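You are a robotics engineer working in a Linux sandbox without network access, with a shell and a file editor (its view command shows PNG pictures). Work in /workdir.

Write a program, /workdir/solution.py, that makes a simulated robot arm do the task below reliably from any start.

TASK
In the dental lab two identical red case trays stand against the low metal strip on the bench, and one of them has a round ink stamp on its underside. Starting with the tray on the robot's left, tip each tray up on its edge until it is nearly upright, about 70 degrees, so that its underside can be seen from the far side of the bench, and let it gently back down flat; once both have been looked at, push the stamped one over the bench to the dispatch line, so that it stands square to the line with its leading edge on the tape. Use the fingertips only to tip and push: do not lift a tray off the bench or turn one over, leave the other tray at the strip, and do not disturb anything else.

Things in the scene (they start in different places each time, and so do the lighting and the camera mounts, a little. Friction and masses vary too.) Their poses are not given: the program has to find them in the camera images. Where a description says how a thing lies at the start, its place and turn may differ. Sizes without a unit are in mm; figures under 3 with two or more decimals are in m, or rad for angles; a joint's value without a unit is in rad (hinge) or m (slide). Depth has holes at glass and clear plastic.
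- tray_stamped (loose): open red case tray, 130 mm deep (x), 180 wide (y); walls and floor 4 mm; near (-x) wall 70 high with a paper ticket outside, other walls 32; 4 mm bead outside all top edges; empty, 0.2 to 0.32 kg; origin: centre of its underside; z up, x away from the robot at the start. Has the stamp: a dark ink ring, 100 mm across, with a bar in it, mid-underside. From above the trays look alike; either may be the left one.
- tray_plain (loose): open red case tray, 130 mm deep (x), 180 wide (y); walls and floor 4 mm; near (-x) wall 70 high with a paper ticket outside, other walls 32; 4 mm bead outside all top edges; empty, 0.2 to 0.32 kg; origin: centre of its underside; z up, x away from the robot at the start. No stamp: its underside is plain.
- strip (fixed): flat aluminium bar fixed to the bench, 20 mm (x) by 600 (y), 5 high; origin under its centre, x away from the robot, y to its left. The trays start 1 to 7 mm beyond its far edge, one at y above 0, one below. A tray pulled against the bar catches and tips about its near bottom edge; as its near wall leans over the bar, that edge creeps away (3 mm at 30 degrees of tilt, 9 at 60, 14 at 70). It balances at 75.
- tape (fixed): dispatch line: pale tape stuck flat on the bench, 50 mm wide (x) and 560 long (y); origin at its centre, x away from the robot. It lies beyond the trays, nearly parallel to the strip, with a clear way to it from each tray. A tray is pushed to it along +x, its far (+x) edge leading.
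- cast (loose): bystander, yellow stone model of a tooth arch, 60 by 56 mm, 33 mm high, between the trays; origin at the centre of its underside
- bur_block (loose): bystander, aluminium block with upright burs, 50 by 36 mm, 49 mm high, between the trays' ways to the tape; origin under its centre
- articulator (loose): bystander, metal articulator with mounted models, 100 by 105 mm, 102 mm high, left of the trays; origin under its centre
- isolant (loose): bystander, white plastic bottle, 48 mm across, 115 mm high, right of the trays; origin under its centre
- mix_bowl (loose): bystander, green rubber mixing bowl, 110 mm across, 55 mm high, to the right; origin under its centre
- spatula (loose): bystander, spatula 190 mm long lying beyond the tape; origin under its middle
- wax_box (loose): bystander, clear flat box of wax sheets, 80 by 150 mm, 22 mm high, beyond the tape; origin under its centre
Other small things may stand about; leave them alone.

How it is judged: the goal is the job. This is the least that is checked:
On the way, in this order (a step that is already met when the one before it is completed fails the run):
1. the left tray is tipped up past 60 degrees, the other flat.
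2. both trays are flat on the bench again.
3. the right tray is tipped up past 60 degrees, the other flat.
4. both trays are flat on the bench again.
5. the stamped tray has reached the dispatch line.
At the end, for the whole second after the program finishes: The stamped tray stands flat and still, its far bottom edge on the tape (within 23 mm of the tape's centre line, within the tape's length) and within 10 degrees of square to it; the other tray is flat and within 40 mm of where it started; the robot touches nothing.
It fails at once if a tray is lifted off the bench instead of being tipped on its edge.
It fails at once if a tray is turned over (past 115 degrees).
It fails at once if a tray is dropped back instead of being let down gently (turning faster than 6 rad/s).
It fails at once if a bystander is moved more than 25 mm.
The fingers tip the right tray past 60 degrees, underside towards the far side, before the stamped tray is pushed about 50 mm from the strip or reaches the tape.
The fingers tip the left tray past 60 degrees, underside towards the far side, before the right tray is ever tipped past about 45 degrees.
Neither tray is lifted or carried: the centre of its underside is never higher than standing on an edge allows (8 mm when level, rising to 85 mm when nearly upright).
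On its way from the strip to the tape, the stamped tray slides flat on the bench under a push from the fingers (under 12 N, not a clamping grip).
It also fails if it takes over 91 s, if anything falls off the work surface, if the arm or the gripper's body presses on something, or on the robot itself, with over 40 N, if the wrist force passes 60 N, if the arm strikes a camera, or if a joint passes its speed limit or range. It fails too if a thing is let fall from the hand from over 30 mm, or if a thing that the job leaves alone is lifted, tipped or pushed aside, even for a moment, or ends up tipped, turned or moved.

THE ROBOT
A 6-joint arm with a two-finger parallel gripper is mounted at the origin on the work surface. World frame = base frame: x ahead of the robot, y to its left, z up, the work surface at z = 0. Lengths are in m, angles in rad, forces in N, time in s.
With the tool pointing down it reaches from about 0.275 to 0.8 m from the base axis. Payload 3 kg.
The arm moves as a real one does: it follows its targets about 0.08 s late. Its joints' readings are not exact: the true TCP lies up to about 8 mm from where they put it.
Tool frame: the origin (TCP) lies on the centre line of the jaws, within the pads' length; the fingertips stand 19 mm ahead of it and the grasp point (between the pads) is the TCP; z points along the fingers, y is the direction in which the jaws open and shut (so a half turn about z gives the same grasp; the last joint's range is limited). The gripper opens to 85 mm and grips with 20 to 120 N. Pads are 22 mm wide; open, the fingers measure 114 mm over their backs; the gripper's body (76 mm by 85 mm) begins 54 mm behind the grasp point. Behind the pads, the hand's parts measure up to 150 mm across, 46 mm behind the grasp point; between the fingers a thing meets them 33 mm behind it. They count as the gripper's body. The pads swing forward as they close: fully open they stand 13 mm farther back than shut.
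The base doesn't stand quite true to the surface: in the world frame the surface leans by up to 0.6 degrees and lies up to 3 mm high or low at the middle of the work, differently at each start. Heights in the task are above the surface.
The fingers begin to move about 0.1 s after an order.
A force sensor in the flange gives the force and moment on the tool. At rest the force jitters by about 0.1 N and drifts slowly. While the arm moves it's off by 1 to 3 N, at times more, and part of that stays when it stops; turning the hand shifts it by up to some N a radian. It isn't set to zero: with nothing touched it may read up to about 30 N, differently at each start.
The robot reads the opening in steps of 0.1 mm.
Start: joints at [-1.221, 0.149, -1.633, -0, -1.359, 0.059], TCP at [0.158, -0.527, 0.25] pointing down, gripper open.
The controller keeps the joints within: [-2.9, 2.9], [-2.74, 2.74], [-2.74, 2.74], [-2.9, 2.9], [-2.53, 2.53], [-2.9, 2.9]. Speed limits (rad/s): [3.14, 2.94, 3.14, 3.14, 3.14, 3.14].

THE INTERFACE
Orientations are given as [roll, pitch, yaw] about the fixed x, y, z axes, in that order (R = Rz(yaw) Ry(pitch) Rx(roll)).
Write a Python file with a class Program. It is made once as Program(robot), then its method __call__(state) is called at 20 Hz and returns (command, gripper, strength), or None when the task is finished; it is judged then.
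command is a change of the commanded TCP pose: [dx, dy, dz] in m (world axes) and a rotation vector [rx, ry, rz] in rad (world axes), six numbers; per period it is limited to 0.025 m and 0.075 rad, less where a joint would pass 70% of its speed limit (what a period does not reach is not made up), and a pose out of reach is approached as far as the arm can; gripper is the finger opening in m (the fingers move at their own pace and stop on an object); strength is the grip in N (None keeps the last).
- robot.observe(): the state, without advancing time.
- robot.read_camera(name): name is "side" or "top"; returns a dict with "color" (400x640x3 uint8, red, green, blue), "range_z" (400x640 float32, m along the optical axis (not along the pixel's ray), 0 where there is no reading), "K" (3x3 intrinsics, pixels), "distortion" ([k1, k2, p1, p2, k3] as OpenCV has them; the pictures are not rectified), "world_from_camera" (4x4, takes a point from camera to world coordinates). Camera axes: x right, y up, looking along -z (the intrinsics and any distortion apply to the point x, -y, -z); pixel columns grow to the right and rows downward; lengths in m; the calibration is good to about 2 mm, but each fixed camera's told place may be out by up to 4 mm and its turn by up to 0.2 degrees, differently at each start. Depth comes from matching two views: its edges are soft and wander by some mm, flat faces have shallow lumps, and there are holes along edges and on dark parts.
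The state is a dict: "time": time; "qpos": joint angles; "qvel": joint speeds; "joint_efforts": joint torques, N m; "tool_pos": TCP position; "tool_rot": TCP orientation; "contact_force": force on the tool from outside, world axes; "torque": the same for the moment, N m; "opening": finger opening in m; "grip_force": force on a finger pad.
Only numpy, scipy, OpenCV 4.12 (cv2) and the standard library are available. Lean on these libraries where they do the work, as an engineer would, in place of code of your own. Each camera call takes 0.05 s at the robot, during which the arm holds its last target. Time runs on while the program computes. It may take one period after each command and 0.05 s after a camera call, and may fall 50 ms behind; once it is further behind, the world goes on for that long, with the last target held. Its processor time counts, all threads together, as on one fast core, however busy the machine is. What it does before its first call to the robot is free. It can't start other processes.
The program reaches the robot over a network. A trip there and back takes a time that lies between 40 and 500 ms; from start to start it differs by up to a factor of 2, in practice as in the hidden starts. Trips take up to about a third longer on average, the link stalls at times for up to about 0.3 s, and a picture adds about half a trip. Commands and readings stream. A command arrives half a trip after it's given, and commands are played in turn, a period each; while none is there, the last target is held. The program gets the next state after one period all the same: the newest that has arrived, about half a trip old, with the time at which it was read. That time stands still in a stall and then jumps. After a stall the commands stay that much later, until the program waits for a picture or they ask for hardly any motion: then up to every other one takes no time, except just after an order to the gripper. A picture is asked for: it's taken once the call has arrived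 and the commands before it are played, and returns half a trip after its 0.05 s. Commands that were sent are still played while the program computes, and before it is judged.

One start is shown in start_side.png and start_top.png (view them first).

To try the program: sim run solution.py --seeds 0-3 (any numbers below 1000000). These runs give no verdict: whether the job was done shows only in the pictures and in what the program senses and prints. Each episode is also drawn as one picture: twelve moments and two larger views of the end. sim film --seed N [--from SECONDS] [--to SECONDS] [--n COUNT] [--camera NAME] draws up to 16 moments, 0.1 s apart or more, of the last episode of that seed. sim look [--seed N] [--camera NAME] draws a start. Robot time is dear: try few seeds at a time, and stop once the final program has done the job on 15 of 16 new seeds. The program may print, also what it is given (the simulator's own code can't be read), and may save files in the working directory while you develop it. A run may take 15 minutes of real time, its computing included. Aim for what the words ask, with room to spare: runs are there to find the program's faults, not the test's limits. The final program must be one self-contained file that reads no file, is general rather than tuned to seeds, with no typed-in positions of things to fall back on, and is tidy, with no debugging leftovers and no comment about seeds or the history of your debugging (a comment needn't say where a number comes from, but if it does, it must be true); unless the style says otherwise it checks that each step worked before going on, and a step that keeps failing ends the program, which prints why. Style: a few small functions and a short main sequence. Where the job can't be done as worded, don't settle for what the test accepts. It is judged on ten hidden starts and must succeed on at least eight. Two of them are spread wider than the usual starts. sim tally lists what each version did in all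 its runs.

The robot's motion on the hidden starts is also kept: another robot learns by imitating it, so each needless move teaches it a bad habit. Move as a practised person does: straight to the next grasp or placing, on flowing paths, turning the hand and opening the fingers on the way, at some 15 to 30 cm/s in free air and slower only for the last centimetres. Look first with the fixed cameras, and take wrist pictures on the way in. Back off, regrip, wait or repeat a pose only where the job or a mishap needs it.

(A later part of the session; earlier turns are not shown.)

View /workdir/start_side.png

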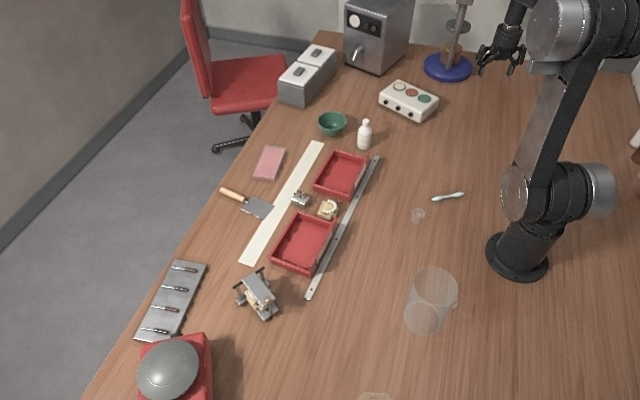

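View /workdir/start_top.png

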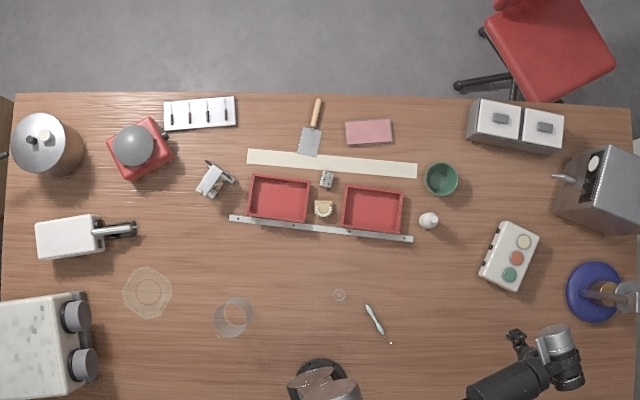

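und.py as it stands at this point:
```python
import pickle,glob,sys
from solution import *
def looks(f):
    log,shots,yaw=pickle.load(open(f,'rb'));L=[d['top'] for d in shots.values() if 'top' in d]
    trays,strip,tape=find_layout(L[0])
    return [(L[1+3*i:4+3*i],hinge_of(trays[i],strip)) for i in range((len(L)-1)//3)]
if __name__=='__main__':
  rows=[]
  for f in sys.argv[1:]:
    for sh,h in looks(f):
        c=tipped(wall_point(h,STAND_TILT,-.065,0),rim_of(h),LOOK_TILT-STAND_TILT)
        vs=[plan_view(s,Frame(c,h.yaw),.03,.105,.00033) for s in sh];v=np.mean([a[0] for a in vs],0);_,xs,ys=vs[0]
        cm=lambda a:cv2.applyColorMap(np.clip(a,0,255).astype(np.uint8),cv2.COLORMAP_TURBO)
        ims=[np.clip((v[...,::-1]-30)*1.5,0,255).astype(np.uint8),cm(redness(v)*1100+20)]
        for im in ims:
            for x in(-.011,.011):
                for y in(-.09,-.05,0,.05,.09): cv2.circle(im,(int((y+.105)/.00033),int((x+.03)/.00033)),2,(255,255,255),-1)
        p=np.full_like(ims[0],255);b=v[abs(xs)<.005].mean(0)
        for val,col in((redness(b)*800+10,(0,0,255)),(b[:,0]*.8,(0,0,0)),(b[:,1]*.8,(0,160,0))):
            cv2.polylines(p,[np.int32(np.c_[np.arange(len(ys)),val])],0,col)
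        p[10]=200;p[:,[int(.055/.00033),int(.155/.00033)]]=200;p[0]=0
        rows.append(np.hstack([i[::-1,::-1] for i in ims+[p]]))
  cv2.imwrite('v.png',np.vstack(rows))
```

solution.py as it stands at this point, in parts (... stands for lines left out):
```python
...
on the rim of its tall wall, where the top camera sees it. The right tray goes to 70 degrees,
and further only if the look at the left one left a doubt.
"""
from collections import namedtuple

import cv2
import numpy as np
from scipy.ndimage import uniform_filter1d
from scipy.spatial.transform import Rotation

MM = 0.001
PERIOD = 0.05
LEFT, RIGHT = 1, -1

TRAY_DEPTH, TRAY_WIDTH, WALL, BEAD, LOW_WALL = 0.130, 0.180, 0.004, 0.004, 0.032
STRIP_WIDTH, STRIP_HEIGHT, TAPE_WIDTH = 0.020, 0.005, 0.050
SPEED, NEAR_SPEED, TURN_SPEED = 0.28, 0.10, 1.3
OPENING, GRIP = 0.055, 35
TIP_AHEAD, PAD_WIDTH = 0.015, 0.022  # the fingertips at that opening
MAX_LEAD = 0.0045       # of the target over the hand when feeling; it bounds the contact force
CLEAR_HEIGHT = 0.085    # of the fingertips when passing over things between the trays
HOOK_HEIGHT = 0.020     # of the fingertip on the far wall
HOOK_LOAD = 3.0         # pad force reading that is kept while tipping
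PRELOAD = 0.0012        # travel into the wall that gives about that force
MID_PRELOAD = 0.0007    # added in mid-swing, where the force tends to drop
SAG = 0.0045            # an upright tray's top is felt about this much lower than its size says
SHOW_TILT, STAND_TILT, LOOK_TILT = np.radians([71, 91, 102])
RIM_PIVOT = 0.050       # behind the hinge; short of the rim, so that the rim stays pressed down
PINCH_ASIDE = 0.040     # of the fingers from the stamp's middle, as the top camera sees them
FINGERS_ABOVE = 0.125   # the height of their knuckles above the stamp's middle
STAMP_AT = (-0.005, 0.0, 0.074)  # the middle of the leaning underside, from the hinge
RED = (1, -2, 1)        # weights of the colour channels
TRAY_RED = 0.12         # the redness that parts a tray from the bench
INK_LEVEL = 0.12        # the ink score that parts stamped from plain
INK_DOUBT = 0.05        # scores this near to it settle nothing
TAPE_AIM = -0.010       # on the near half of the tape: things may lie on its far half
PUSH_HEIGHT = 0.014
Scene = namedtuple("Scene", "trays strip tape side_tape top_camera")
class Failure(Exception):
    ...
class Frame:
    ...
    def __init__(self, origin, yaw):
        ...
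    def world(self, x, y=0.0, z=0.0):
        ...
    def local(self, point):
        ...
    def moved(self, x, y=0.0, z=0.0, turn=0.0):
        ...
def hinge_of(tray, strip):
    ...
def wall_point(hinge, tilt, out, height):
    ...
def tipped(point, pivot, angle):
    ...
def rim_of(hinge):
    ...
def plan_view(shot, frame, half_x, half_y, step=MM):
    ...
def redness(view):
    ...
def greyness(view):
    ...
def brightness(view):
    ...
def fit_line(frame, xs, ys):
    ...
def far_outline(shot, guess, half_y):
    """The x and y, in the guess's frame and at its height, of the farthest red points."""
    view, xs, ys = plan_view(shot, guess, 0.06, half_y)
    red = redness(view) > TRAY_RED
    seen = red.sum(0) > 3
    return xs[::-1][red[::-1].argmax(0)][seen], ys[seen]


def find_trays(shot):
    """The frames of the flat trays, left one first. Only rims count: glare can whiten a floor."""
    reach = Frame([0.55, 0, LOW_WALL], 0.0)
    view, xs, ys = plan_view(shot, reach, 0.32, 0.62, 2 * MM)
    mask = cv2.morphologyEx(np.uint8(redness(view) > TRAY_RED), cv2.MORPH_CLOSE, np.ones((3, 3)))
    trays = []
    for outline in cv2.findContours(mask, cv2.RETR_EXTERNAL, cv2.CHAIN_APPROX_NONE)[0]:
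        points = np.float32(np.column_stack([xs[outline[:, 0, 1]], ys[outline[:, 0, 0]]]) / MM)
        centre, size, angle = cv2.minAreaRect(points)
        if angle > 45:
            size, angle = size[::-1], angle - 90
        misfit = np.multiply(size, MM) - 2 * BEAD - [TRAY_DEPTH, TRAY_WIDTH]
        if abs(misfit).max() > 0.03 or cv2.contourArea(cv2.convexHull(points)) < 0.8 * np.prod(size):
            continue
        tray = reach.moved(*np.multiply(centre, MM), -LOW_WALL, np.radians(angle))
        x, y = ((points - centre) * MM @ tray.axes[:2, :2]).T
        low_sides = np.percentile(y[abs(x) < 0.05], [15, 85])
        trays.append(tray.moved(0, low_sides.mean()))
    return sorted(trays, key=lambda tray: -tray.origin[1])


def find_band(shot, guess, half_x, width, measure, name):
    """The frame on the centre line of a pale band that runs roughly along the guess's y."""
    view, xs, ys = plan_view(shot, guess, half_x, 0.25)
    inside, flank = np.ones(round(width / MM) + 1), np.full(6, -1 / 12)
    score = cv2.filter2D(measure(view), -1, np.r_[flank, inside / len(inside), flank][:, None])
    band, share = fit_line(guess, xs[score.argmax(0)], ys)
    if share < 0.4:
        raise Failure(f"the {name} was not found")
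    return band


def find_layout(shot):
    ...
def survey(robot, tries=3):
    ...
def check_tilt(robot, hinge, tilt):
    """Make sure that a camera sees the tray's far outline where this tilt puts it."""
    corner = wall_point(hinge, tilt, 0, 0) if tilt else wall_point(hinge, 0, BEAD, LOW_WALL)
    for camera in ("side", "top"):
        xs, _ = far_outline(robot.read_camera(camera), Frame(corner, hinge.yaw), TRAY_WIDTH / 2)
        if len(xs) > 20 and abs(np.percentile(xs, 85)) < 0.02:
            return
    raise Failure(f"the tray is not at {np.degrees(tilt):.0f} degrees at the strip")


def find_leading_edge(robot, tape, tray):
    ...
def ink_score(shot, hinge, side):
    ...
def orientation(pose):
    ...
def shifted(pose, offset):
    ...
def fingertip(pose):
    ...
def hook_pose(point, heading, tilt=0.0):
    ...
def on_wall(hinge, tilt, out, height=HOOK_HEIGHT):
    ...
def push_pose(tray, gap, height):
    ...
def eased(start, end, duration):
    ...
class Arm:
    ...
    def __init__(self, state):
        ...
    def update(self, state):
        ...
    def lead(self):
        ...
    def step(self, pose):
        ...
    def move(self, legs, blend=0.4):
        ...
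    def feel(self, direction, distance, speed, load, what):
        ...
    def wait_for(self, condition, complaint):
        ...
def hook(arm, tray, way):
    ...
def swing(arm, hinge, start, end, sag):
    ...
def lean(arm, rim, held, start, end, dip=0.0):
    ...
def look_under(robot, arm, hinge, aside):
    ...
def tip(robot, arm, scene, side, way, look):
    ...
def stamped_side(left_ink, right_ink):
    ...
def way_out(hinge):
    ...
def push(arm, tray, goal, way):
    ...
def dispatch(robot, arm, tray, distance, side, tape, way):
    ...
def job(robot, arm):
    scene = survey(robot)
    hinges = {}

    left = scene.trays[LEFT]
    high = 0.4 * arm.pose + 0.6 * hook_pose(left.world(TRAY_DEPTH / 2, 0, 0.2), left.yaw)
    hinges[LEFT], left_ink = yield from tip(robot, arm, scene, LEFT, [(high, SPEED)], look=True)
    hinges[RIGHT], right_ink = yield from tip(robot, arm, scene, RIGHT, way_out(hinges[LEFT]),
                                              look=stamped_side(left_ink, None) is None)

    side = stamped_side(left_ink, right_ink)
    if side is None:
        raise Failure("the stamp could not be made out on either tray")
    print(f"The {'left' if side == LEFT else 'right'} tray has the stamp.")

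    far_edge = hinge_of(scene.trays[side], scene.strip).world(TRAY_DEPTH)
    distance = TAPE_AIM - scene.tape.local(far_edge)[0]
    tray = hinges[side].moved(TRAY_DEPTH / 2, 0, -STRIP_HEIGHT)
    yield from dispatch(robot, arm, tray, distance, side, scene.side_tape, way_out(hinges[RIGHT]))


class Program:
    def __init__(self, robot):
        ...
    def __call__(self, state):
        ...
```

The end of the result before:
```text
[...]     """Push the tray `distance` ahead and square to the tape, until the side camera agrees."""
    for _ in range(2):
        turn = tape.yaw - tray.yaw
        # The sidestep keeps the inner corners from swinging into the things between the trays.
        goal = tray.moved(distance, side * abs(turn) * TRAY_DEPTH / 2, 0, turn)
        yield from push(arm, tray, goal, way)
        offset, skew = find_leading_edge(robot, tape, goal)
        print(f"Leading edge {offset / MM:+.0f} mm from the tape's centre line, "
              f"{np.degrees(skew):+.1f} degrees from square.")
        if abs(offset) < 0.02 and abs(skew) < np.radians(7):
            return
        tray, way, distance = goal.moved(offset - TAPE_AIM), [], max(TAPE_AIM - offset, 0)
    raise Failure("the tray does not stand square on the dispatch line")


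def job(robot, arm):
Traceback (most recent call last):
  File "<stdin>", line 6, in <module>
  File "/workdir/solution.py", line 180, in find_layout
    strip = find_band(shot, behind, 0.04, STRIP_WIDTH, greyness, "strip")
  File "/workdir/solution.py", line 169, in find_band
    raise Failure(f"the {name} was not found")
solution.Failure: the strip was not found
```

```bash
cd /workdir; cat > chk.py <<'E'
import pickle,glob,old,solution as S,numpy as np,cv2
for f in sorted(glob.glob('data/p_*')+glob.glob('data/s_*')+glob.glob('data/pairs/*')):
    d=pickle.load(open(f,'rb'));t=d['top'] if '/p_' in f else list(d[1].values())[0]['top']
    g=dict(t);im=t['color'].copy();m=cv2.erode(np.uint8(S.redness(im+1.)>.12),np.ones((7,7)));im[m>0]=250;g['color']=im
    a=old.find_layout(t);o=[]
    for k in(t,g):
        try:
            b=S.find_layout(k);o+=[(x.local(y.origin)[:2]*1e3).round(1).tolist() for x,y in zip(a[0],b[0])]+[float(round(np.degrees(a[1].yaw-b[1].yaw),2))]
        except S.Failure as e: o+=[e,[(x.origin.round(3),round(x.yaw,3)) for x in S.find_trays(k)],a[1].yaw]
    rng=np.random.default_rng(0);bad=0
    for i in range(40):
        for fr,hx,w,me in((a[1],.04,.02,S.greyness),(a[2],.15,.05,S.brightness)):
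            try: r=S.find_band(t,fr.moved(rng.uniform(-.008,.008),turn=rng.uniform(-.03,.03)*(i%2)),hx,w,me,'');bad+=abs(r.yaw-fr.yaw)>.005
            except S.Failure: bad+=1
    print(f,o,'bad',bad)
E
python3 chk.py
```

```text
data/p_0.4386.pkl [[-0.2, 1.1], [-0.0, -1.3], 0.01, [-0.2, 1.1], [-0.0, -1.3], 0.02] bad 0
data/p_0.4390.pkl [[-0.1, 0.2], [0.2, -0.3], 0.02, Failure('the strip was not found'), [(array([0.511, 0.207, 0.   ]), np.float64(0.036)), (array([ 0.518, -0.08 ,  0.   ]), np.float64(0.036))], np.float64(0.026659310716176034)] bad 0
data/p_0.4409.pkl [[-0.2, -2.9], [-0.1, -1.4], -0.01, [-0.2, -2.9], [-0.1, -1.4], 0.17] bad 0
data/p_0.4416.pkl [[-0.1, 0.5], [-0.1, -0.1], -0.05, Failure('the strip was not found'), [(array([0.519, 0.255, 0.   ]), np.float64(-0.142)), (array([ 0.479, -0.037,  0.   ]), np.float64(-0.142))], np.float64(-0.1391688016688791)] bad 0
data/p_0.4447.pkl [[0.2, 0.2], [0.1, -0.1], -0.07, [0.2, 0.2], [0.1, -0.1], -0.08] bad 0
data/p_0.4470.pkl [[0.0, -0.1], [0.0, 0.0], 0.0, Failure('the strip was not found'), [(array([0.533, 0.055, 0.   ]), np.float64(-0.156)), (array([ 0.479, -0.277,  0.   ]), np.float64(-0.16))], np.float64(-0.15634625247846856)] bad 0
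data/pairs/s_0.42173.pkl [[-0.6, 0.1], [-0.2, 0.1], 0.0, [-0.6, 0.1], [-0.2, 0.1], 0.25] bad 0
data/pairs/s_0.44092.pkl [[-0.2, -2.9], [-0.1, -1.4], -0.01, [-0.2, -2.9], [-0.1, -1.4], 0.17] bad 0
data/pairs/s_0.44162.pkl [[-0.1, 0.5], [-0.1, -0.1], -0.05, Failure('the strip was not found'), [(array([0.519, 0.255, 0.   ]), np.float64(-0.142)), (array([ 0.479, -0.037,  0.   ]), np.float64(-0.142))], np.float64(-0.1391688016688791)] bad 0
data/pairs/s_0.46811.pkl [[0.1, -0.0], [0.0, 0.2], -0.01, Failure('the strip was not found'), [(array([0.501, 0.228, 0.   ]), np.float64(0.083)), (array([ 0.529, -0.086,  0.   ]), np.float64(0.077))], np.float64(0.09044035061103216)] bad 0
data/pairs/s_0.47982.pkl [[-1.1, -0.3], [0.0, -0.3], 0.04, Failure('the strip was not found'), [(array([0.529, 0.042, 0.   ]), np.float64(0.0)), (array([ 0.52 , -0.231,  0.   ]), np.float64(-0.029))], np.float64(-0.035481126256611505)] bad 0
data/s_0.43259.pkl [[-0.2, 0.6], [0.0, 0.2], -0.05, [-0.2, 0.6], [0.0, 0.2], -0.32] bad 0
data/s_0.44105.pkl [[0.1, -0.3], [-0.0, 2.5], -0.02, [0.1, -0.3], [-0.0, 2.5], -0.08] bad 0
data/s_0.45035.pkl [[0.4, -0.4], [0.0, -0.6], 0.0, [0.4, -0.4], [0.0, -0.6], 0.01] bad 0
data/s_0.47808.pkl [[0.3, 0.1], [-0.0, -0.1], 0.05, [0.3, 0.1], [-0.0, -0.1], 0.38] bad 0
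```

```bash
cd /workdir; python3 - <<'E'
s=open('solution.py').read()
def rep(a,b):
    global s
    assert s.count(a)==1,a
    s=s.replace(a,b)
rep('''    inside, flank = np.ones(round(width / MM) + 1), np.full(6, -1 / 12)
    score = cv2.filter2D(measure(view), -1, np.r_[flank, inside / len(inside), flank][:, None])
    band, share = fit_line(guess, xs[score.argmax(0)], ys)
''','''    rows = round(width / MM) + 1
    contrast = np.r_[np.full(6, -1 / 6), np.full(rows, 1 / rows), np.zeros(6)]
    near, far = (correlate1d(measure(view), weights, axis=0, mode="nearest").clip(0)
                 for weights in (contrast, contrast[::-1]))
    band, share = fit_line(guess, xs[(near * far).argmax(0)], ys)
''')
rep("import uniform_filter1d","import correlate1d, uniform_filter1d")
rep('''        if abs(misfit).max() > 0.03 or cv2.contourArea(cv2.convexHull(points)) < 0.8 * np.prod(size):
''','''        area = cv2.contourArea(cv2.convexHull(points))
        if abs(misfit).max() > 0.03 or area < 0.8 * np.prod(size):
''')
open('solution.py','w').write(s)
E
python3 chk.py; rm data/s_*; (cat solution.py; echo BOTH=1; cat wrap.py) > run.py; sim run run.py --seeds 9 | tee o.txt; grep -q Leading o.txt && sim run run.py --seeds 13-14; python3 stat.py.txt
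```

View /workdir/v.png

```bash
cd /workdir; sed -n 1,55p solution.py; awk 'length>100' solution.py; wc -l solution.py
```

```text
data/p_0.4386.pkl [[-0.2, 1.1], [-0.0, -1.3], -0.03, [-0.2, 1.1], [-0.0, -1.3], -0.03] bad 0
data/p_0.4390.pkl [[-0.1, 0.2], [0.2, -0.3], 0.1, [-0.1, 0.2], [0.2, -0.3], 0.1] bad 0
data/p_0.4409.pkl [[-0.2, -2.9], [-0.1, -1.4], -0.07, [-0.2, -2.9], [-0.1, -1.4], -0.07] bad 0
data/p_0.4416.pkl [[-0.1, 0.5], [-0.1, -0.1], -0.04, [-0.1, 0.5], [-0.1, -0.1], -0.04] bad 0
data/p_0.4447.pkl [[0.2, 0.2], [0.1, -0.1], -0.09, [0.2, 0.2], [0.1, -0.1], -0.09] bad 0
data/p_0.4470.pkl [[0.0, -0.1], [0.0, 0.0], 0.02, [0.0, -0.1], [0.0, 0.0], 0.02] bad 0
data/pairs/s_0.42173.pkl [[-0.6, 0.1], [-0.2, 0.1], 0.01, [-0.6, 0.1], [-0.2, 0.1], 0.01] bad 0
data/pairs/s_0.44092.pkl [[-0.2, -2.9], [-0.1, -1.4], -0.07, [-0.2, -2.9], [-0.1, -1.4], -0.07] bad 0
data/pairs/s_0.44162.pkl [[-0.1, 0.5], [-0.1, -0.1], -0.04, [-0.1, 0.5], [-0.1, -0.1], -0.04] bad 0
data/pairs/s_0.46811.pkl [[0.1, -0.0], [0.0, 0.2], 0.02, [0.1, -0.0], [0.0, 0.2], 0.02] bad 0
data/pairs/s_0.47982.pkl [[-1.1, -0.3], [0.0, -0.3], 0.05, [-1.1, -0.3], [0.0, -0.3], 0.05] bad 0
data/s_0.43259.pkl [[-0.2, 0.6], [0.0, 0.2], -0.02, [-0.2, 0.6], [0.0, 0.2], -0.04] bad 0
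data/s_0.44105.pkl [[0.1, -0.3], [-0.0, 2.5], -0.03, [0.1, -0.3], [-0.0, 2.5], -0.03] bad 0
data/s_0.45035.pkl [[0.4, -0.4], [0.0, -0.6], -0.12, [0.4, -0.4], [0.0, -0.6], -0.12] bad 0
data/s_0.47808.pkl [[0.3, 0.1], [-0.0, -0.1], 0.05, [0.3, 0.1], [-0.0, -0.1], 0.05] bad 0
seed 9: ran (39.48 s, 0.07 s of it while the program computed)
  peaks (forces smoothed over 0.04 s; joint_speed as a share of its limit): {'wrist_N': 23.87, 'joint_speed': 0.38}
  printed:
    ink 0.03345924504956932
    The right tray has the stamp.
    Leading edge -12 mm from the tape's centre line, +0.8 degrees from square.
    /workdir/data/s_0.45035.pkl
seed 9 drawn, picture: /workdir/pics/film_30_9.png
1 run
seed 13: ran (37.56 s)
  peaks (forces smoothed over 0.04 s; joint_speed as a share of its limit): {'wrist_N': 24.54, 'joint_speed': 0.54}
  printed:
    ink 0.25686772098342114
    The left tray has the stamp.
    Leading edge -12 mm from the tape's centre line, -0.0 degrees from square.
    /workdir/data/s_0.47415.pkl
seed 14: ran (28.35 s, 0.06 s of it while the program computed)
  peaks (forces smoothed over 0.04 s; joint_speed as a share of its limit): {'wrist_N': 22.56, 'joint_speed': 0.24}
  printed:
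    ink 0.28597185338500775
    Stopped: the tray is not at 71 degrees at the strip.
    /workdir/data/s_0.45489.pkl
seed 13 drawn, picture: /workdir/pics/film_32_13.png
seed 14 drawn, picture: /workdir/pics/film_32_14.png
2 run
0.45035.pkl q6 -1.87 q3 -2.26 swing 2.0-5.3 lean 9-25 swing 1.9-12.9 swing 1.4-5.1
0.45489.pkl q6 -2.15 q3 -2.45 swing 1.5-3.6 lean 7-20 swing 1.9-12.2 swing 1.2-3.8
0.47415.pkl q6 -1.60 q3 -2.09 swing 2.2-4.9 lean 6-23 swing 2.9-12.4 swing 1.4-4.0
```

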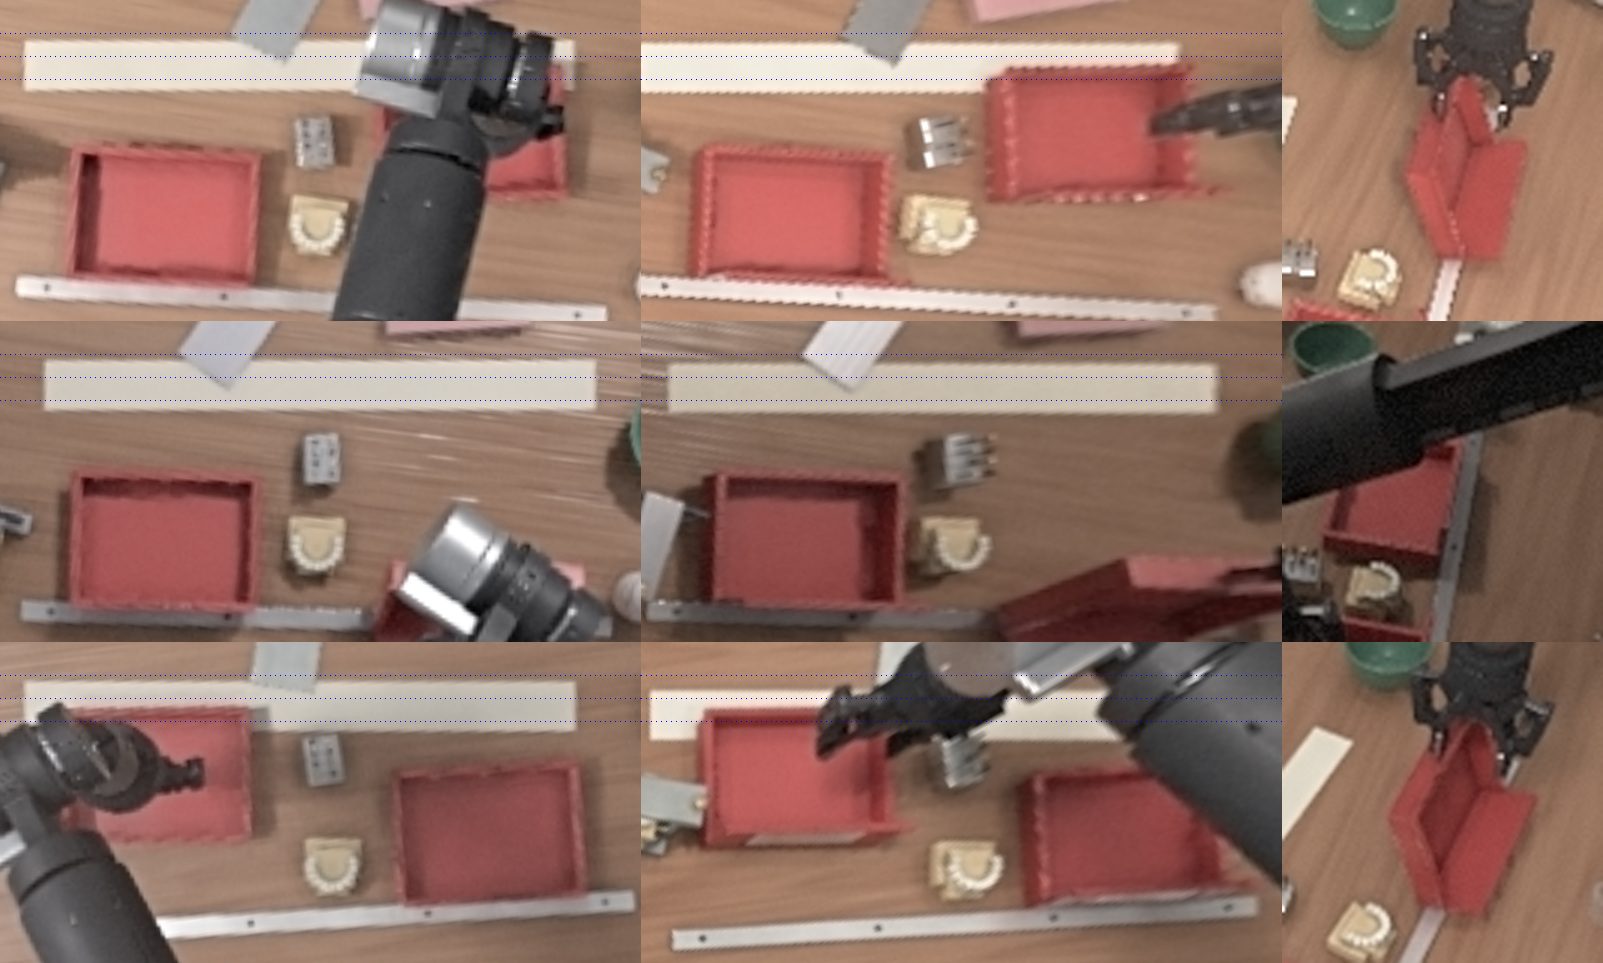

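```text
"""Tip two case trays, find the one stamped underneath and push it to the dispatch line.

A tray is tipped by one fingertip that presses it against the strip, just under the bead of
its far wall, and carries that wall round the strip's edge.

Both cameras are on the robot's side of the strip and cannot see an underside at 70 degrees.
The left tray is therefore stood upright and, held by its top, leant about 11 degrees further
on the rim of its tall wall, where the top camera sees it. The right tray goes to 70 degrees,
and further only if the look at the left one left a doubt.
"""
from collections import namedtuple

import cv2
import numpy as np
from scipy.ndimage import correlate1d, uniform_filter1d
from scipy.spatial.transform import Rotation

MM = 0.001
PERIOD = 0.05
LEFT, RIGHT = 1, -1

TRAY_DEPTH, TRAY_WIDTH, WALL, BEAD, LOW_WALL = 0.130, 0.180, 0.004, 0.004, 0.032
STRIP_WIDTH, STRIP_HEIGHT, TAPE_WIDTH = 0.020, 0.005, 0.050

SPEED, NEAR_SPEED, TURN_SPEED = 0.28, 0.10, 1.3
OPENING, GRIP = 0.055, 35
TIP_AHEAD, PAD_WIDTH = 0.015, 0.022  # the fingertips at that opening
MAX_LEAD = 0.0045       # of the target over the hand when feeling; it bounds the contact force
CLEAR_HEIGHT = 0.085    # of the fingertips when passing over things between the trays

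HOOK_HEIGHT = 0.020     # of the fingertip on the far wall
HOOK_LOAD = 3.0         # pad force reading that is kept while tipping
PRELOAD = 0.0012        # travel into the wall that gives about that force
MID_PRELOAD = 0.0007    # added in mid-swing, where the force tends to drop
SAG = 0.0045            # an upright tray's top is felt about this much lower than its size says
SHOW_TILT, STAND_TILT, LOOK_TILT = np.radians([71, 91, 102])
RIM_PIVOT = 0.050       # behind the hinge; short of the rim, so that the rim stays pressed down
PINCH_ASIDE = 0.040     # of the fingers from the stamp's middle, as the top camera sees them
FINGERS_ABOVE = 0.125   # the height of their knuckles above the stamp's middle
STAMP_AT = (-0.005, 0.0, 0.074)  # the middle of the leaning underside, from the hinge

RED = (1, -2, 1)        # weights of the colour channels
TRAY_RED = 0.12         # the redness that parts a tray from the bench
INK_LEVEL = 0.12        # the ink score that parts stamped from plain
INK_DOUBT = 0.05        # scores this near to it settle nothing
TAPE_AIM = -0.010       # on the near half of the tape: things may lie on its far half
PUSH_HEIGHT = 0.014

Scene = namedtuple("Scene", "trays strip tape side_tape top_camera")


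class Failure(Exception):
    """A step did not work and the job cannot go on."""


479 solution.py
```

```bash
cd /workdir; cat > chk2.py <<'E'
import pickle,glob
from solution import *
for f in sorted(glob.glob('data/s_*')):
    L=list(pickle.load(open(f,'rb'))[1].values());trays,strip,tape=find_layout(L[0]['top']);o=[]
    for d,(i,tilt) in zip(L[3:],((0,0),(1,SHOW_TILT),(1,0))):
        h=hinge_of(trays[i],strip);c=wall_point(h,tilt,0,0) if tilt else wall_point(h,0,BEAD,LOW_WALL)
        for n in sorted(d):
            xs,_=far_outline(d[n],Frame(c,h.yaw),.09);o.append('%s n%d %s'%(n,len(xs),(np.percentile(xs,[50,85,100])*1e3).round() if len(xs) else ''))
        o.append('|')
    print(f[7:14],*o)
E
python3 chk2.py; python3 - <<'E'
s=open('solution.py').read()
def rep(a,b):
    global s
    assert s.count(a)==1,a
    s=s.replace(a,b)
rep("    red = redness(view) > TRAY_RED\n","    red = (redness(view) > TRAY_RED) & (view @ RED > RED_NOISE)\n")
rep("INK_LEVEL = ","RED_NOISE = 18          # weighted colour below this may be noise on the black hand\nINK_LEVEL = ")
rep('''    for camera in ("side", "top"):
''','''    unseen = LOW_WALL * np.sin(tilt)  # glare can hide a far wall that faces up
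    for camera in ("side", "top"):
''')
rep("abs(np.percentile(xs, 85)) < 0.02","-0.02 - unseen < np.percentile(xs, 85) < 0.02")
open('solution.py','w').write(s)
E
echo; python3 chk2.py
```

```text
0.45035 side n172 [-5. -3. -1.] top n98 [0. 5. 9.] | side n161 [2. 3. 4.] top n31 [3. 5. 5.] | side n178 [-3. -1.  1.] top n94 [1. 3. 6.] |
0.45489 side n181 [ 4. 12. 60.] top n102 [ 2.  3. 54.] | side n181 [ 8. 21. 25.] top n49 [-38. -23.   0.] | side n0  top n0  |
0.47415 side n178 [-4.  0.  1.] top n92 [1. 3. 4.] | side n156 [1. 1. 2.] top n159 [ 5.  5. 10.] | side n181 [-4. -3.  1.] top n77 [1. 2. 4.] |

0.45035 side n172 [-5. -3. -1.] top n97 [-1.  5.  6.] | side n161 [2. 3. 4.] top n31 [3. 5. 5.] | side n178 [-3. -1.  1.] top n93 [1. 3. 5.] |
0.45489 side n181 [3. 7. 9.] top n102 [2. 3. 5.] | side n173 [ 7.  8. 10.] top n49 [-38. -23.   0.] | side n0  top n0  |
0.47415 side n178 [-4.  0.  1.] top n92 [1. 3. 4.] | side n156 [1. 1. 2.] top n159 [5. 5. 9.] | side n181 [-4. -3.  1.] top n77 [1. 2. 3.] |
```

```bash
cd /workdir; python3 - <<'E'
s=open('solution.py').read()
a='''    print(f"The {'left' if side == LEFT else 'right'} tray has the stamp.")
'''
assert a in s
s=s.replace(a,'''    scores = ", ".join(f"{ink:.2f}" for ink in (left_ink, right_ink) if ink is not None)
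    print(f"The {'left' if side == LEFT else 'right'} tray has the stamp (ink score {scores}).")
''')
open('solution.py','w').write(s)
E
sim run solution.py --seeds 100 | tee o.txt; grep -q Leading o.txt && sim run solution.py --seeds 101-105; sim tally | tail -2
```

```text
seed 100: ran (43.33 s)
  peaks (forces smoothed over 0.04 s; joint_speed as a share of its limit): {'wrist_N': 27.01, 'joint_speed': 0.39}
  printed:
    The right tray has the stamp (ink score 0.08, 0.22).
    Leading edge -11 mm from the tape's centre line, +0.9 degrees from square.
seed 100 drawn, picture: /workdir/pics/film_33_100.png
1 run
seed 101: ran (37.49 s)
  peaks (forces smoothed over 0.04 s; joint_speed as a share of its limit): {'wrist_N': 23.35, 'joint_speed': 0.38}
  printed:
    The right tray has the stamp (ink score -0.12).
    Leading edge -13 mm from the tape's centre line, +1.4 degrees from square.
seed 102: ran (37.18 s)
  peaks (forces smoothed over 0.04 s; joint_speed as a share of its limit): {'wrist_N': 23.0, 'joint_speed': 0.52}
  printed:
    The left tray has the stamp (ink score 0.19).
    Leading edge -16 mm from the tape's centre line, +0.0 degrees from square.
seed 103: ran (38.01 s)
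  peaks (forces smoothed over 0.04 s; joint_speed as a share of its limit): {'wrist_N': 25.24, 'joint_speed': 0.52}
  printed:
    The left tray has the stamp (ink score 0.28).
    Leading edge -11 mm from the tape's centre line, +1.1 degrees from square.
seed 104: ran (35.93 s)
  peaks (forces smoothed over 0.04 s; joint_speed as a share of its limit): {'wrist_N': 22.41, 'joint_speed': 0.38}
  printed:
    The right tray has the stamp (ink score 0.01).
    Leading edge -14 mm from the tape's centre line, +1.2 degrees from square.
seed 105: ran (36.39 s)
  peaks (forces smoothed over 0.04 s; joint_speed as a share of its limit): {'wrist_N': 23.4, 'joint_speed': 0.52}
  printed:
    The left tray has the stamp (ink score 0.18).
    Leading edge -10 mm from the tape's centre line, +0.8 degrees from square.
seed 101 drawn, picture: /workdir/pics/film_38_101.png
seed 102 drawn, picture: /workdir/pics/film_38_102.png
seed 103 drawn, picture: /workdir/pics/film_38_103.png
seed 104 drawn, picture: /workdir/pics/film_38_104.png
seed 105 drawn, picture: /workdir/pics/film_38_105.png
5 run
version 10, run.py: 3 runs, on seeds 9,13-14; peak wrist force 24 N, highest fall 0 mm, largest shift of a thing to be left alone 108 mm
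version 11, solution.py as it stands: 6 runs, on seeds 100-105; peak wrist force 27 N, highest fall 0 mm, largest shift of a thing to be left alone 5 mm
```

```bash
cd /workdir; sim tally | tail -5; sed -i "s/L=\[d\['top'\] for d in shots.values() if 'top' in d\]/L=[d['top'] for d in shots.values() if list(d)[0]=='top']/; s/L\[1+3\*i:4+3\*i\]/L[1+i:2+i]/; s#range((len(L)-1)//3)#range(1)#" und.py; python3 und.py data/s_*; cp v.png v2.png; sim run solution.py --seeds 13-14; sim tally | tail -1
```

View /workdir/v2.png

```text
version 7, run.py: 5 runs, on seeds 4-8; peak wrist force 29 N, highest fall 0 mm, largest shift of a thing to be left alone 81 mm
version 8, run.py: 4 runs, on seeds 9-12; peak wrist force 19 N, highest fall 0 mm, largest shift of a thing to be left alone 4 mm
version 9, run.py: 4 runs, on seeds 9-12; peak wrist force 28 N, highest fall 0 mm, largest shift of a thing to be left alone 5 mm
version 10, run.py: 3 runs, on seeds 9,13-14; peak wrist force 24 N, highest fall 0 mm, largest shift of a thing to be left alone 108 mm
version 11, solution.py as it stands: 6 runs, on seeds 100-105; peak wrist force 27 N, highest fall 0 mm, largest shift of a thing to be left alone 5 mm
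seed 13: ran (36.55 s)
  peaks (forces smoothed over 0.04 s; joint_speed as a share of its limit): {'wrist_N': 24.54, 'joint_speed': 0.54}
  printed:
    The left tray has the stamp (ink score 0.26).
    Leading edge -12 mm from the tape's centre line, +0.0 degrees from square.
seed 14: ran (35.53 s)
  peaks (forces smoothed over 0.04 s; joint_speed as a share of its limit): {'wrist_N': 24.63, 'joint_speed': 0.51}
  printed:
    The left tray has the stamp (ink score 0.28).
    Leading edge -11 mm from the tape's centre line, +1.0 degrees from square.
seed 13 drawn, picture: /workdir/pics/film_40_13.png
seed 14 drawn, picture: /workdir/pics/film_40_14.png
2 run
version 11, solution.py as it stands: 8 runs, on seeds 13-14,100-105; peak wrist force 27 N, highest fall 0 mm, largest shift of a thing to be left alone 5 mm
```

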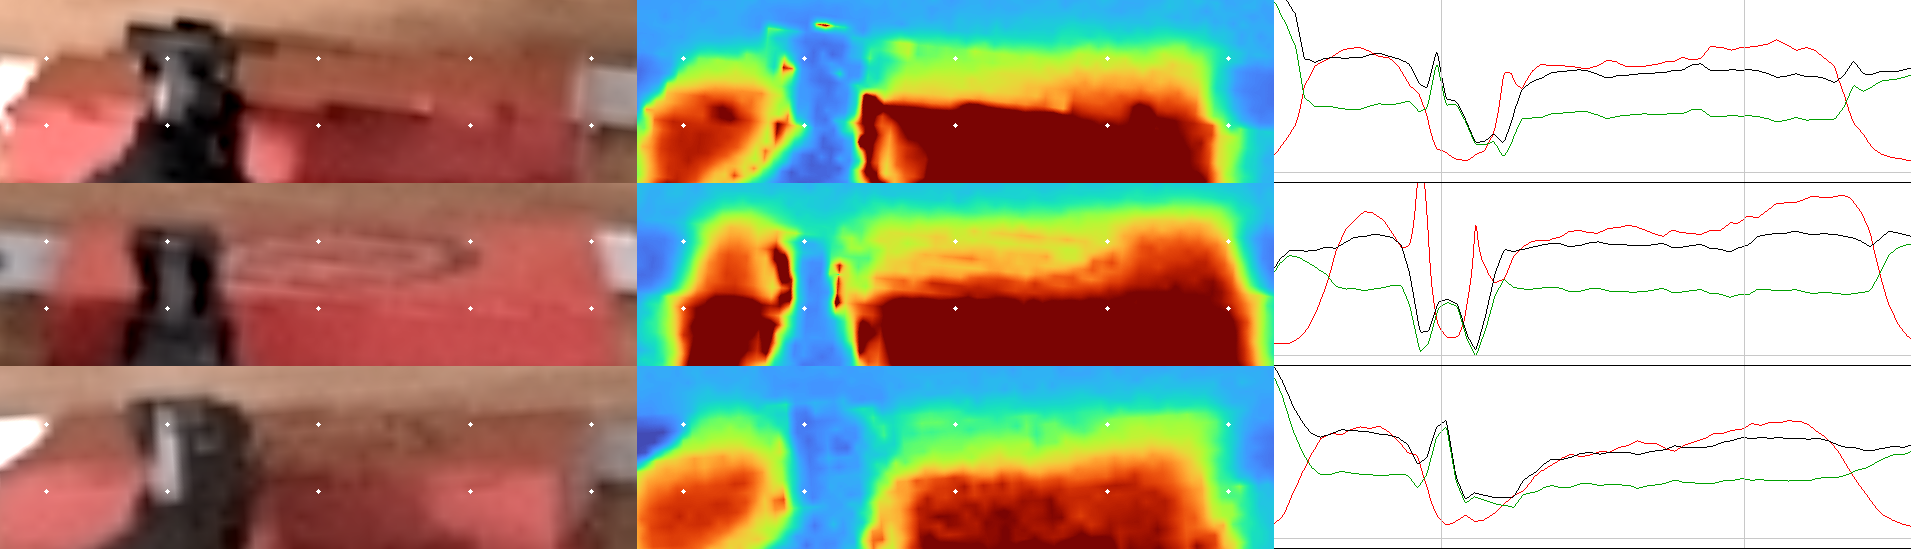

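```bash
cd /workdir; sim run solution.py --seeds 106-110 | tee o.txt; sim tally | tail -1; grep -q -e Stopped -e error o.txt || { sim run solution.py --seeds 111-115; sim tally | tail -1; }
```

```text
seed 106: ran (37.58 s)
  peaks (forces smoothed over 0.04 s; joint_speed as a share of its limit): {'wrist_N': 23.74, 'joint_speed': 0.38}
  printed:
    The right tray has the stamp (ink score 0.01).
    Leading edge -13 mm from the tape's centre line, +0.3 degrees from square.
seed 107: ran (36.68 s)
  peaks (forces smoothed over 0.04 s; joint_speed as a share of its limit): {'wrist_N': 24.24, 'joint_speed': 0.38}
  printed:
    The right tray has the stamp (ink score -0.01).
    Leading edge -13 mm from the tape's centre line, +1.1 degrees from square.
seed 108: ran (36.1 s)
  peaks (forces smoothed over 0.04 s; joint_speed as a share of its limit): {'wrist_N': 21.47, 'joint_speed': 0.53}
  printed:
    The left tray has the stamp (ink score 0.27).
    Leading edge -12 mm from the tape's centre line, +0.9 degrees from square.
seed 109: ran (36.82 s)
  peaks (forces smoothed over 0.04 s; joint_speed as a share of its limit): {'wrist_N': 21.72, 'joint_speed': 0.38}
  printed:
    The right tray has the stamp (ink score -0.03).
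    Leading edge -12 mm from the tape's centre line, +0.7 degrees from square.
seed 110: ran (35.02 s)
  peaks (forces smoothed over 0.04 s; joint_speed as a share of its limit): {'wrist_N': 23.4, 'joint_speed': 0.39}
  printed:
    The right tray has the stamp (ink score -0.04).
    Leading edge -17 mm from the tape's centre line, +3.7 degrees from square.
seed 106 drawn, picture: /workdir/pics/film_45_106.png
seed 107 drawn, picture: /workdir/pics/film_45_107.png
seed 108 drawn, picture: /workdir/pics/film_45_108.png
seed 109 drawn, picture: /workdir/pics/film_45_109.png
seed 110 drawn, picture: /workdir/pics/film_45_110.png
5 run
version 11, solution.py as it stands: 13 runs, on seeds 13-14,100-110; peak wrist force 27 N, highest fall 0 mm, largest shift of a thing to be left alone 5 mm
seed 111: ran (37.53 s)
  peaks (forces smoothed over 0.04 s; joint_speed as a share of its limit): {'wrist_N': 23.3, 'joint_speed': 0.37}
  printed:
    The right tray has the stamp (ink score -0.01).
    Leading edge -10 mm from the tape's centre line, +1.4 degrees from square.
seed 112: ran (37.2 s)
  peaks (forces smoothed over 0.04 s; joint_speed as a share of its limit): {'wrist_N': 22.45, 'joint_speed': 0.53}
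  printed:
    The left tray has the stamp (ink score 0.28).
    Leading edge -13 mm from the tape's centre line, +0.9 degrees from square.
seed 113: ran (37.71 s)
  peaks (forces smoothed over 0.04 s; joint_speed as a share of its limit): {'wrist_N': 23.22, 'joint_speed': 0.54}
  printed:
    The left tray has the stamp (ink score 0.27).
    Leading edge -13 mm from the tape's centre line, +1.3 degrees from square.
seed 114: ran (35.93 s)
  peaks (forces smoothed over 0.04 s; joint_speed as a share of its limit): {'wrist_N': 24.36, 'joint_speed': 0.53}
  printed:
    The left tray has the stamp (ink score 0.28).
    Leading edge -12 mm from the tape's centre line, +0.9 degrees from square.
seed 115: ran (36.77 s)
  peaks (forces smoothed over 0.04 s; joint_speed as a share of its limit): {'wrist_N': 24.17, 'joint_speed': 0.39}
  printed:
    The right tray has the stamp (ink score 0.00).
    Leading edge -13 mm from the tape's centre line, +1.1 degrees from square.
seed 111 drawn, picture: /workdir/pics/film_50_111.png
seed 112 drawn, picture: /workdir/pics/film_50_112.png
seed 113 drawn, picture: /workdir/pics/film_50_113.png
seed 114 drawn, picture: /workdir/pics/film_50_114.png
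seed 115 drawn, picture: /workdir/pics/film_50_115.png
5 run
version 11, solution.py as it stands: 18 runs, on seeds 13-14,100-115; peak wrist force 27 N, highest fall 0 mm, largest shift of a thing to be left alone 6 mm
```

```bash
cd /workdir; p=$(sim film --seed 110 --from 8 --to 19.3 --n 16 --camera side | grep -o '/workdir/pics/[^ ]*png'); cp $p v.png; mkdir -p dev; mv probe.py viz.py g.py perc.py t1.py ex1.py show.py shots.py mot.py wrap.py run.py und.py raw.py feat.py stat.py.txt old.py chk.py chk2.py o.txt v2.png data dev/; grep -n -i -E 'seed|debug|open\(|print' solution.py; sim tally | tail -1
```

View /workdir/v.png

View /workdir/pics/film_45_110.png

```text
439:        print(f"Leading edge {offset / MM:+.0f} mm from the tape's centre line, "
461:    print(f"The {'left' if side == LEFT else 'right'} tray has the stamp (ink score {scores}).")
481:            print(f"Stopped: {failure}.")
version 11, solution.py as it stands: 18 runs, on seeds 13-14,100-115; peak wrist force 27 N, highest fall 0 mm, largest shift of a thing to be left alone 6 mm
```

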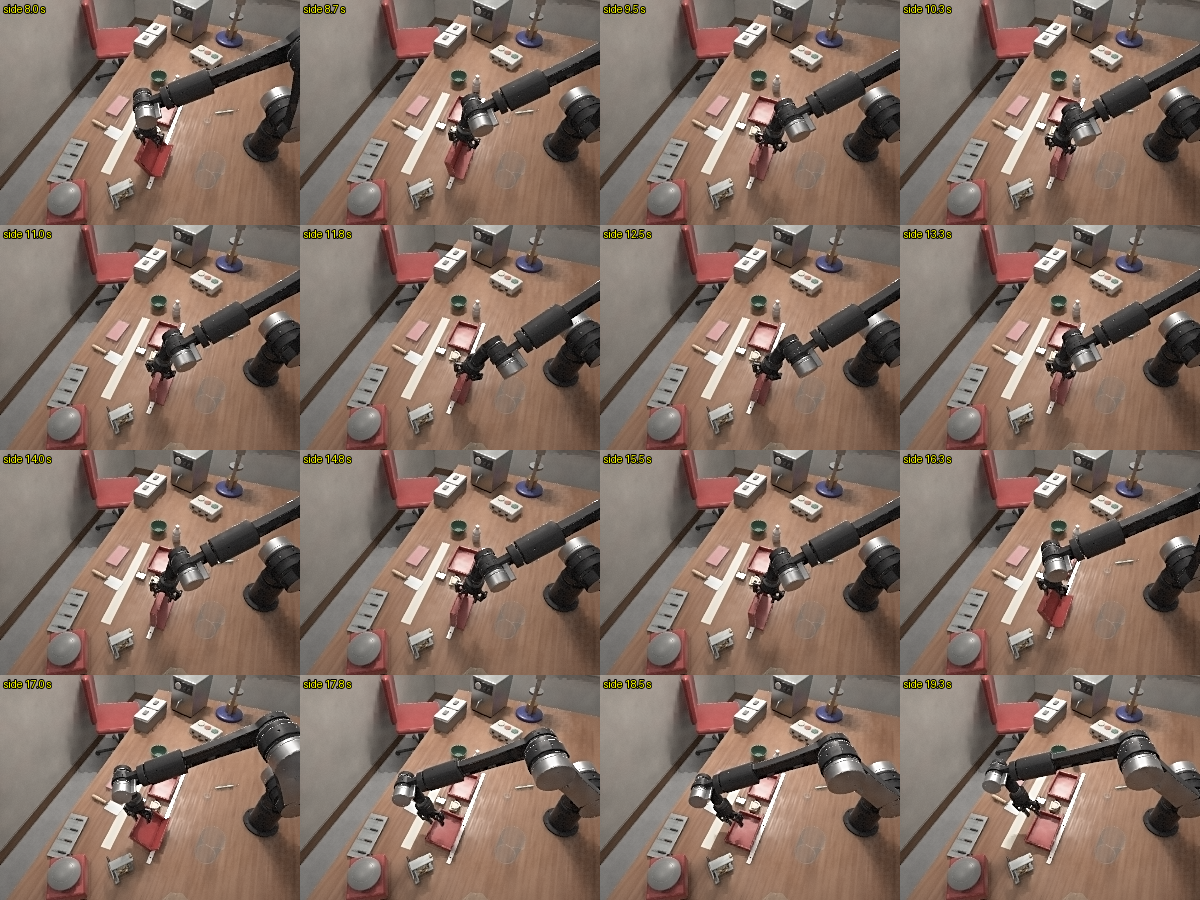

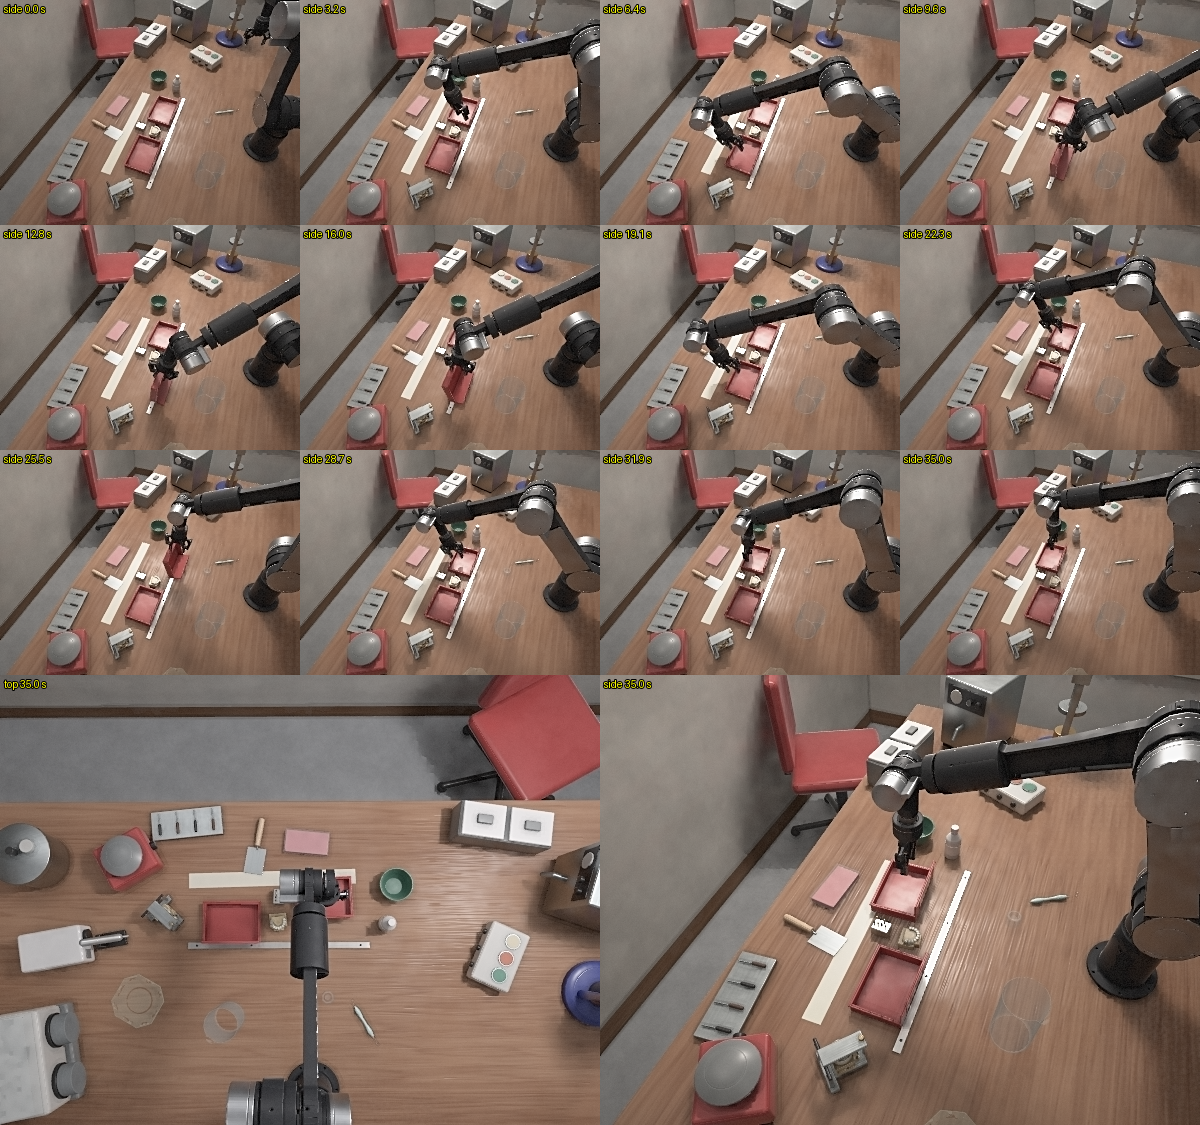

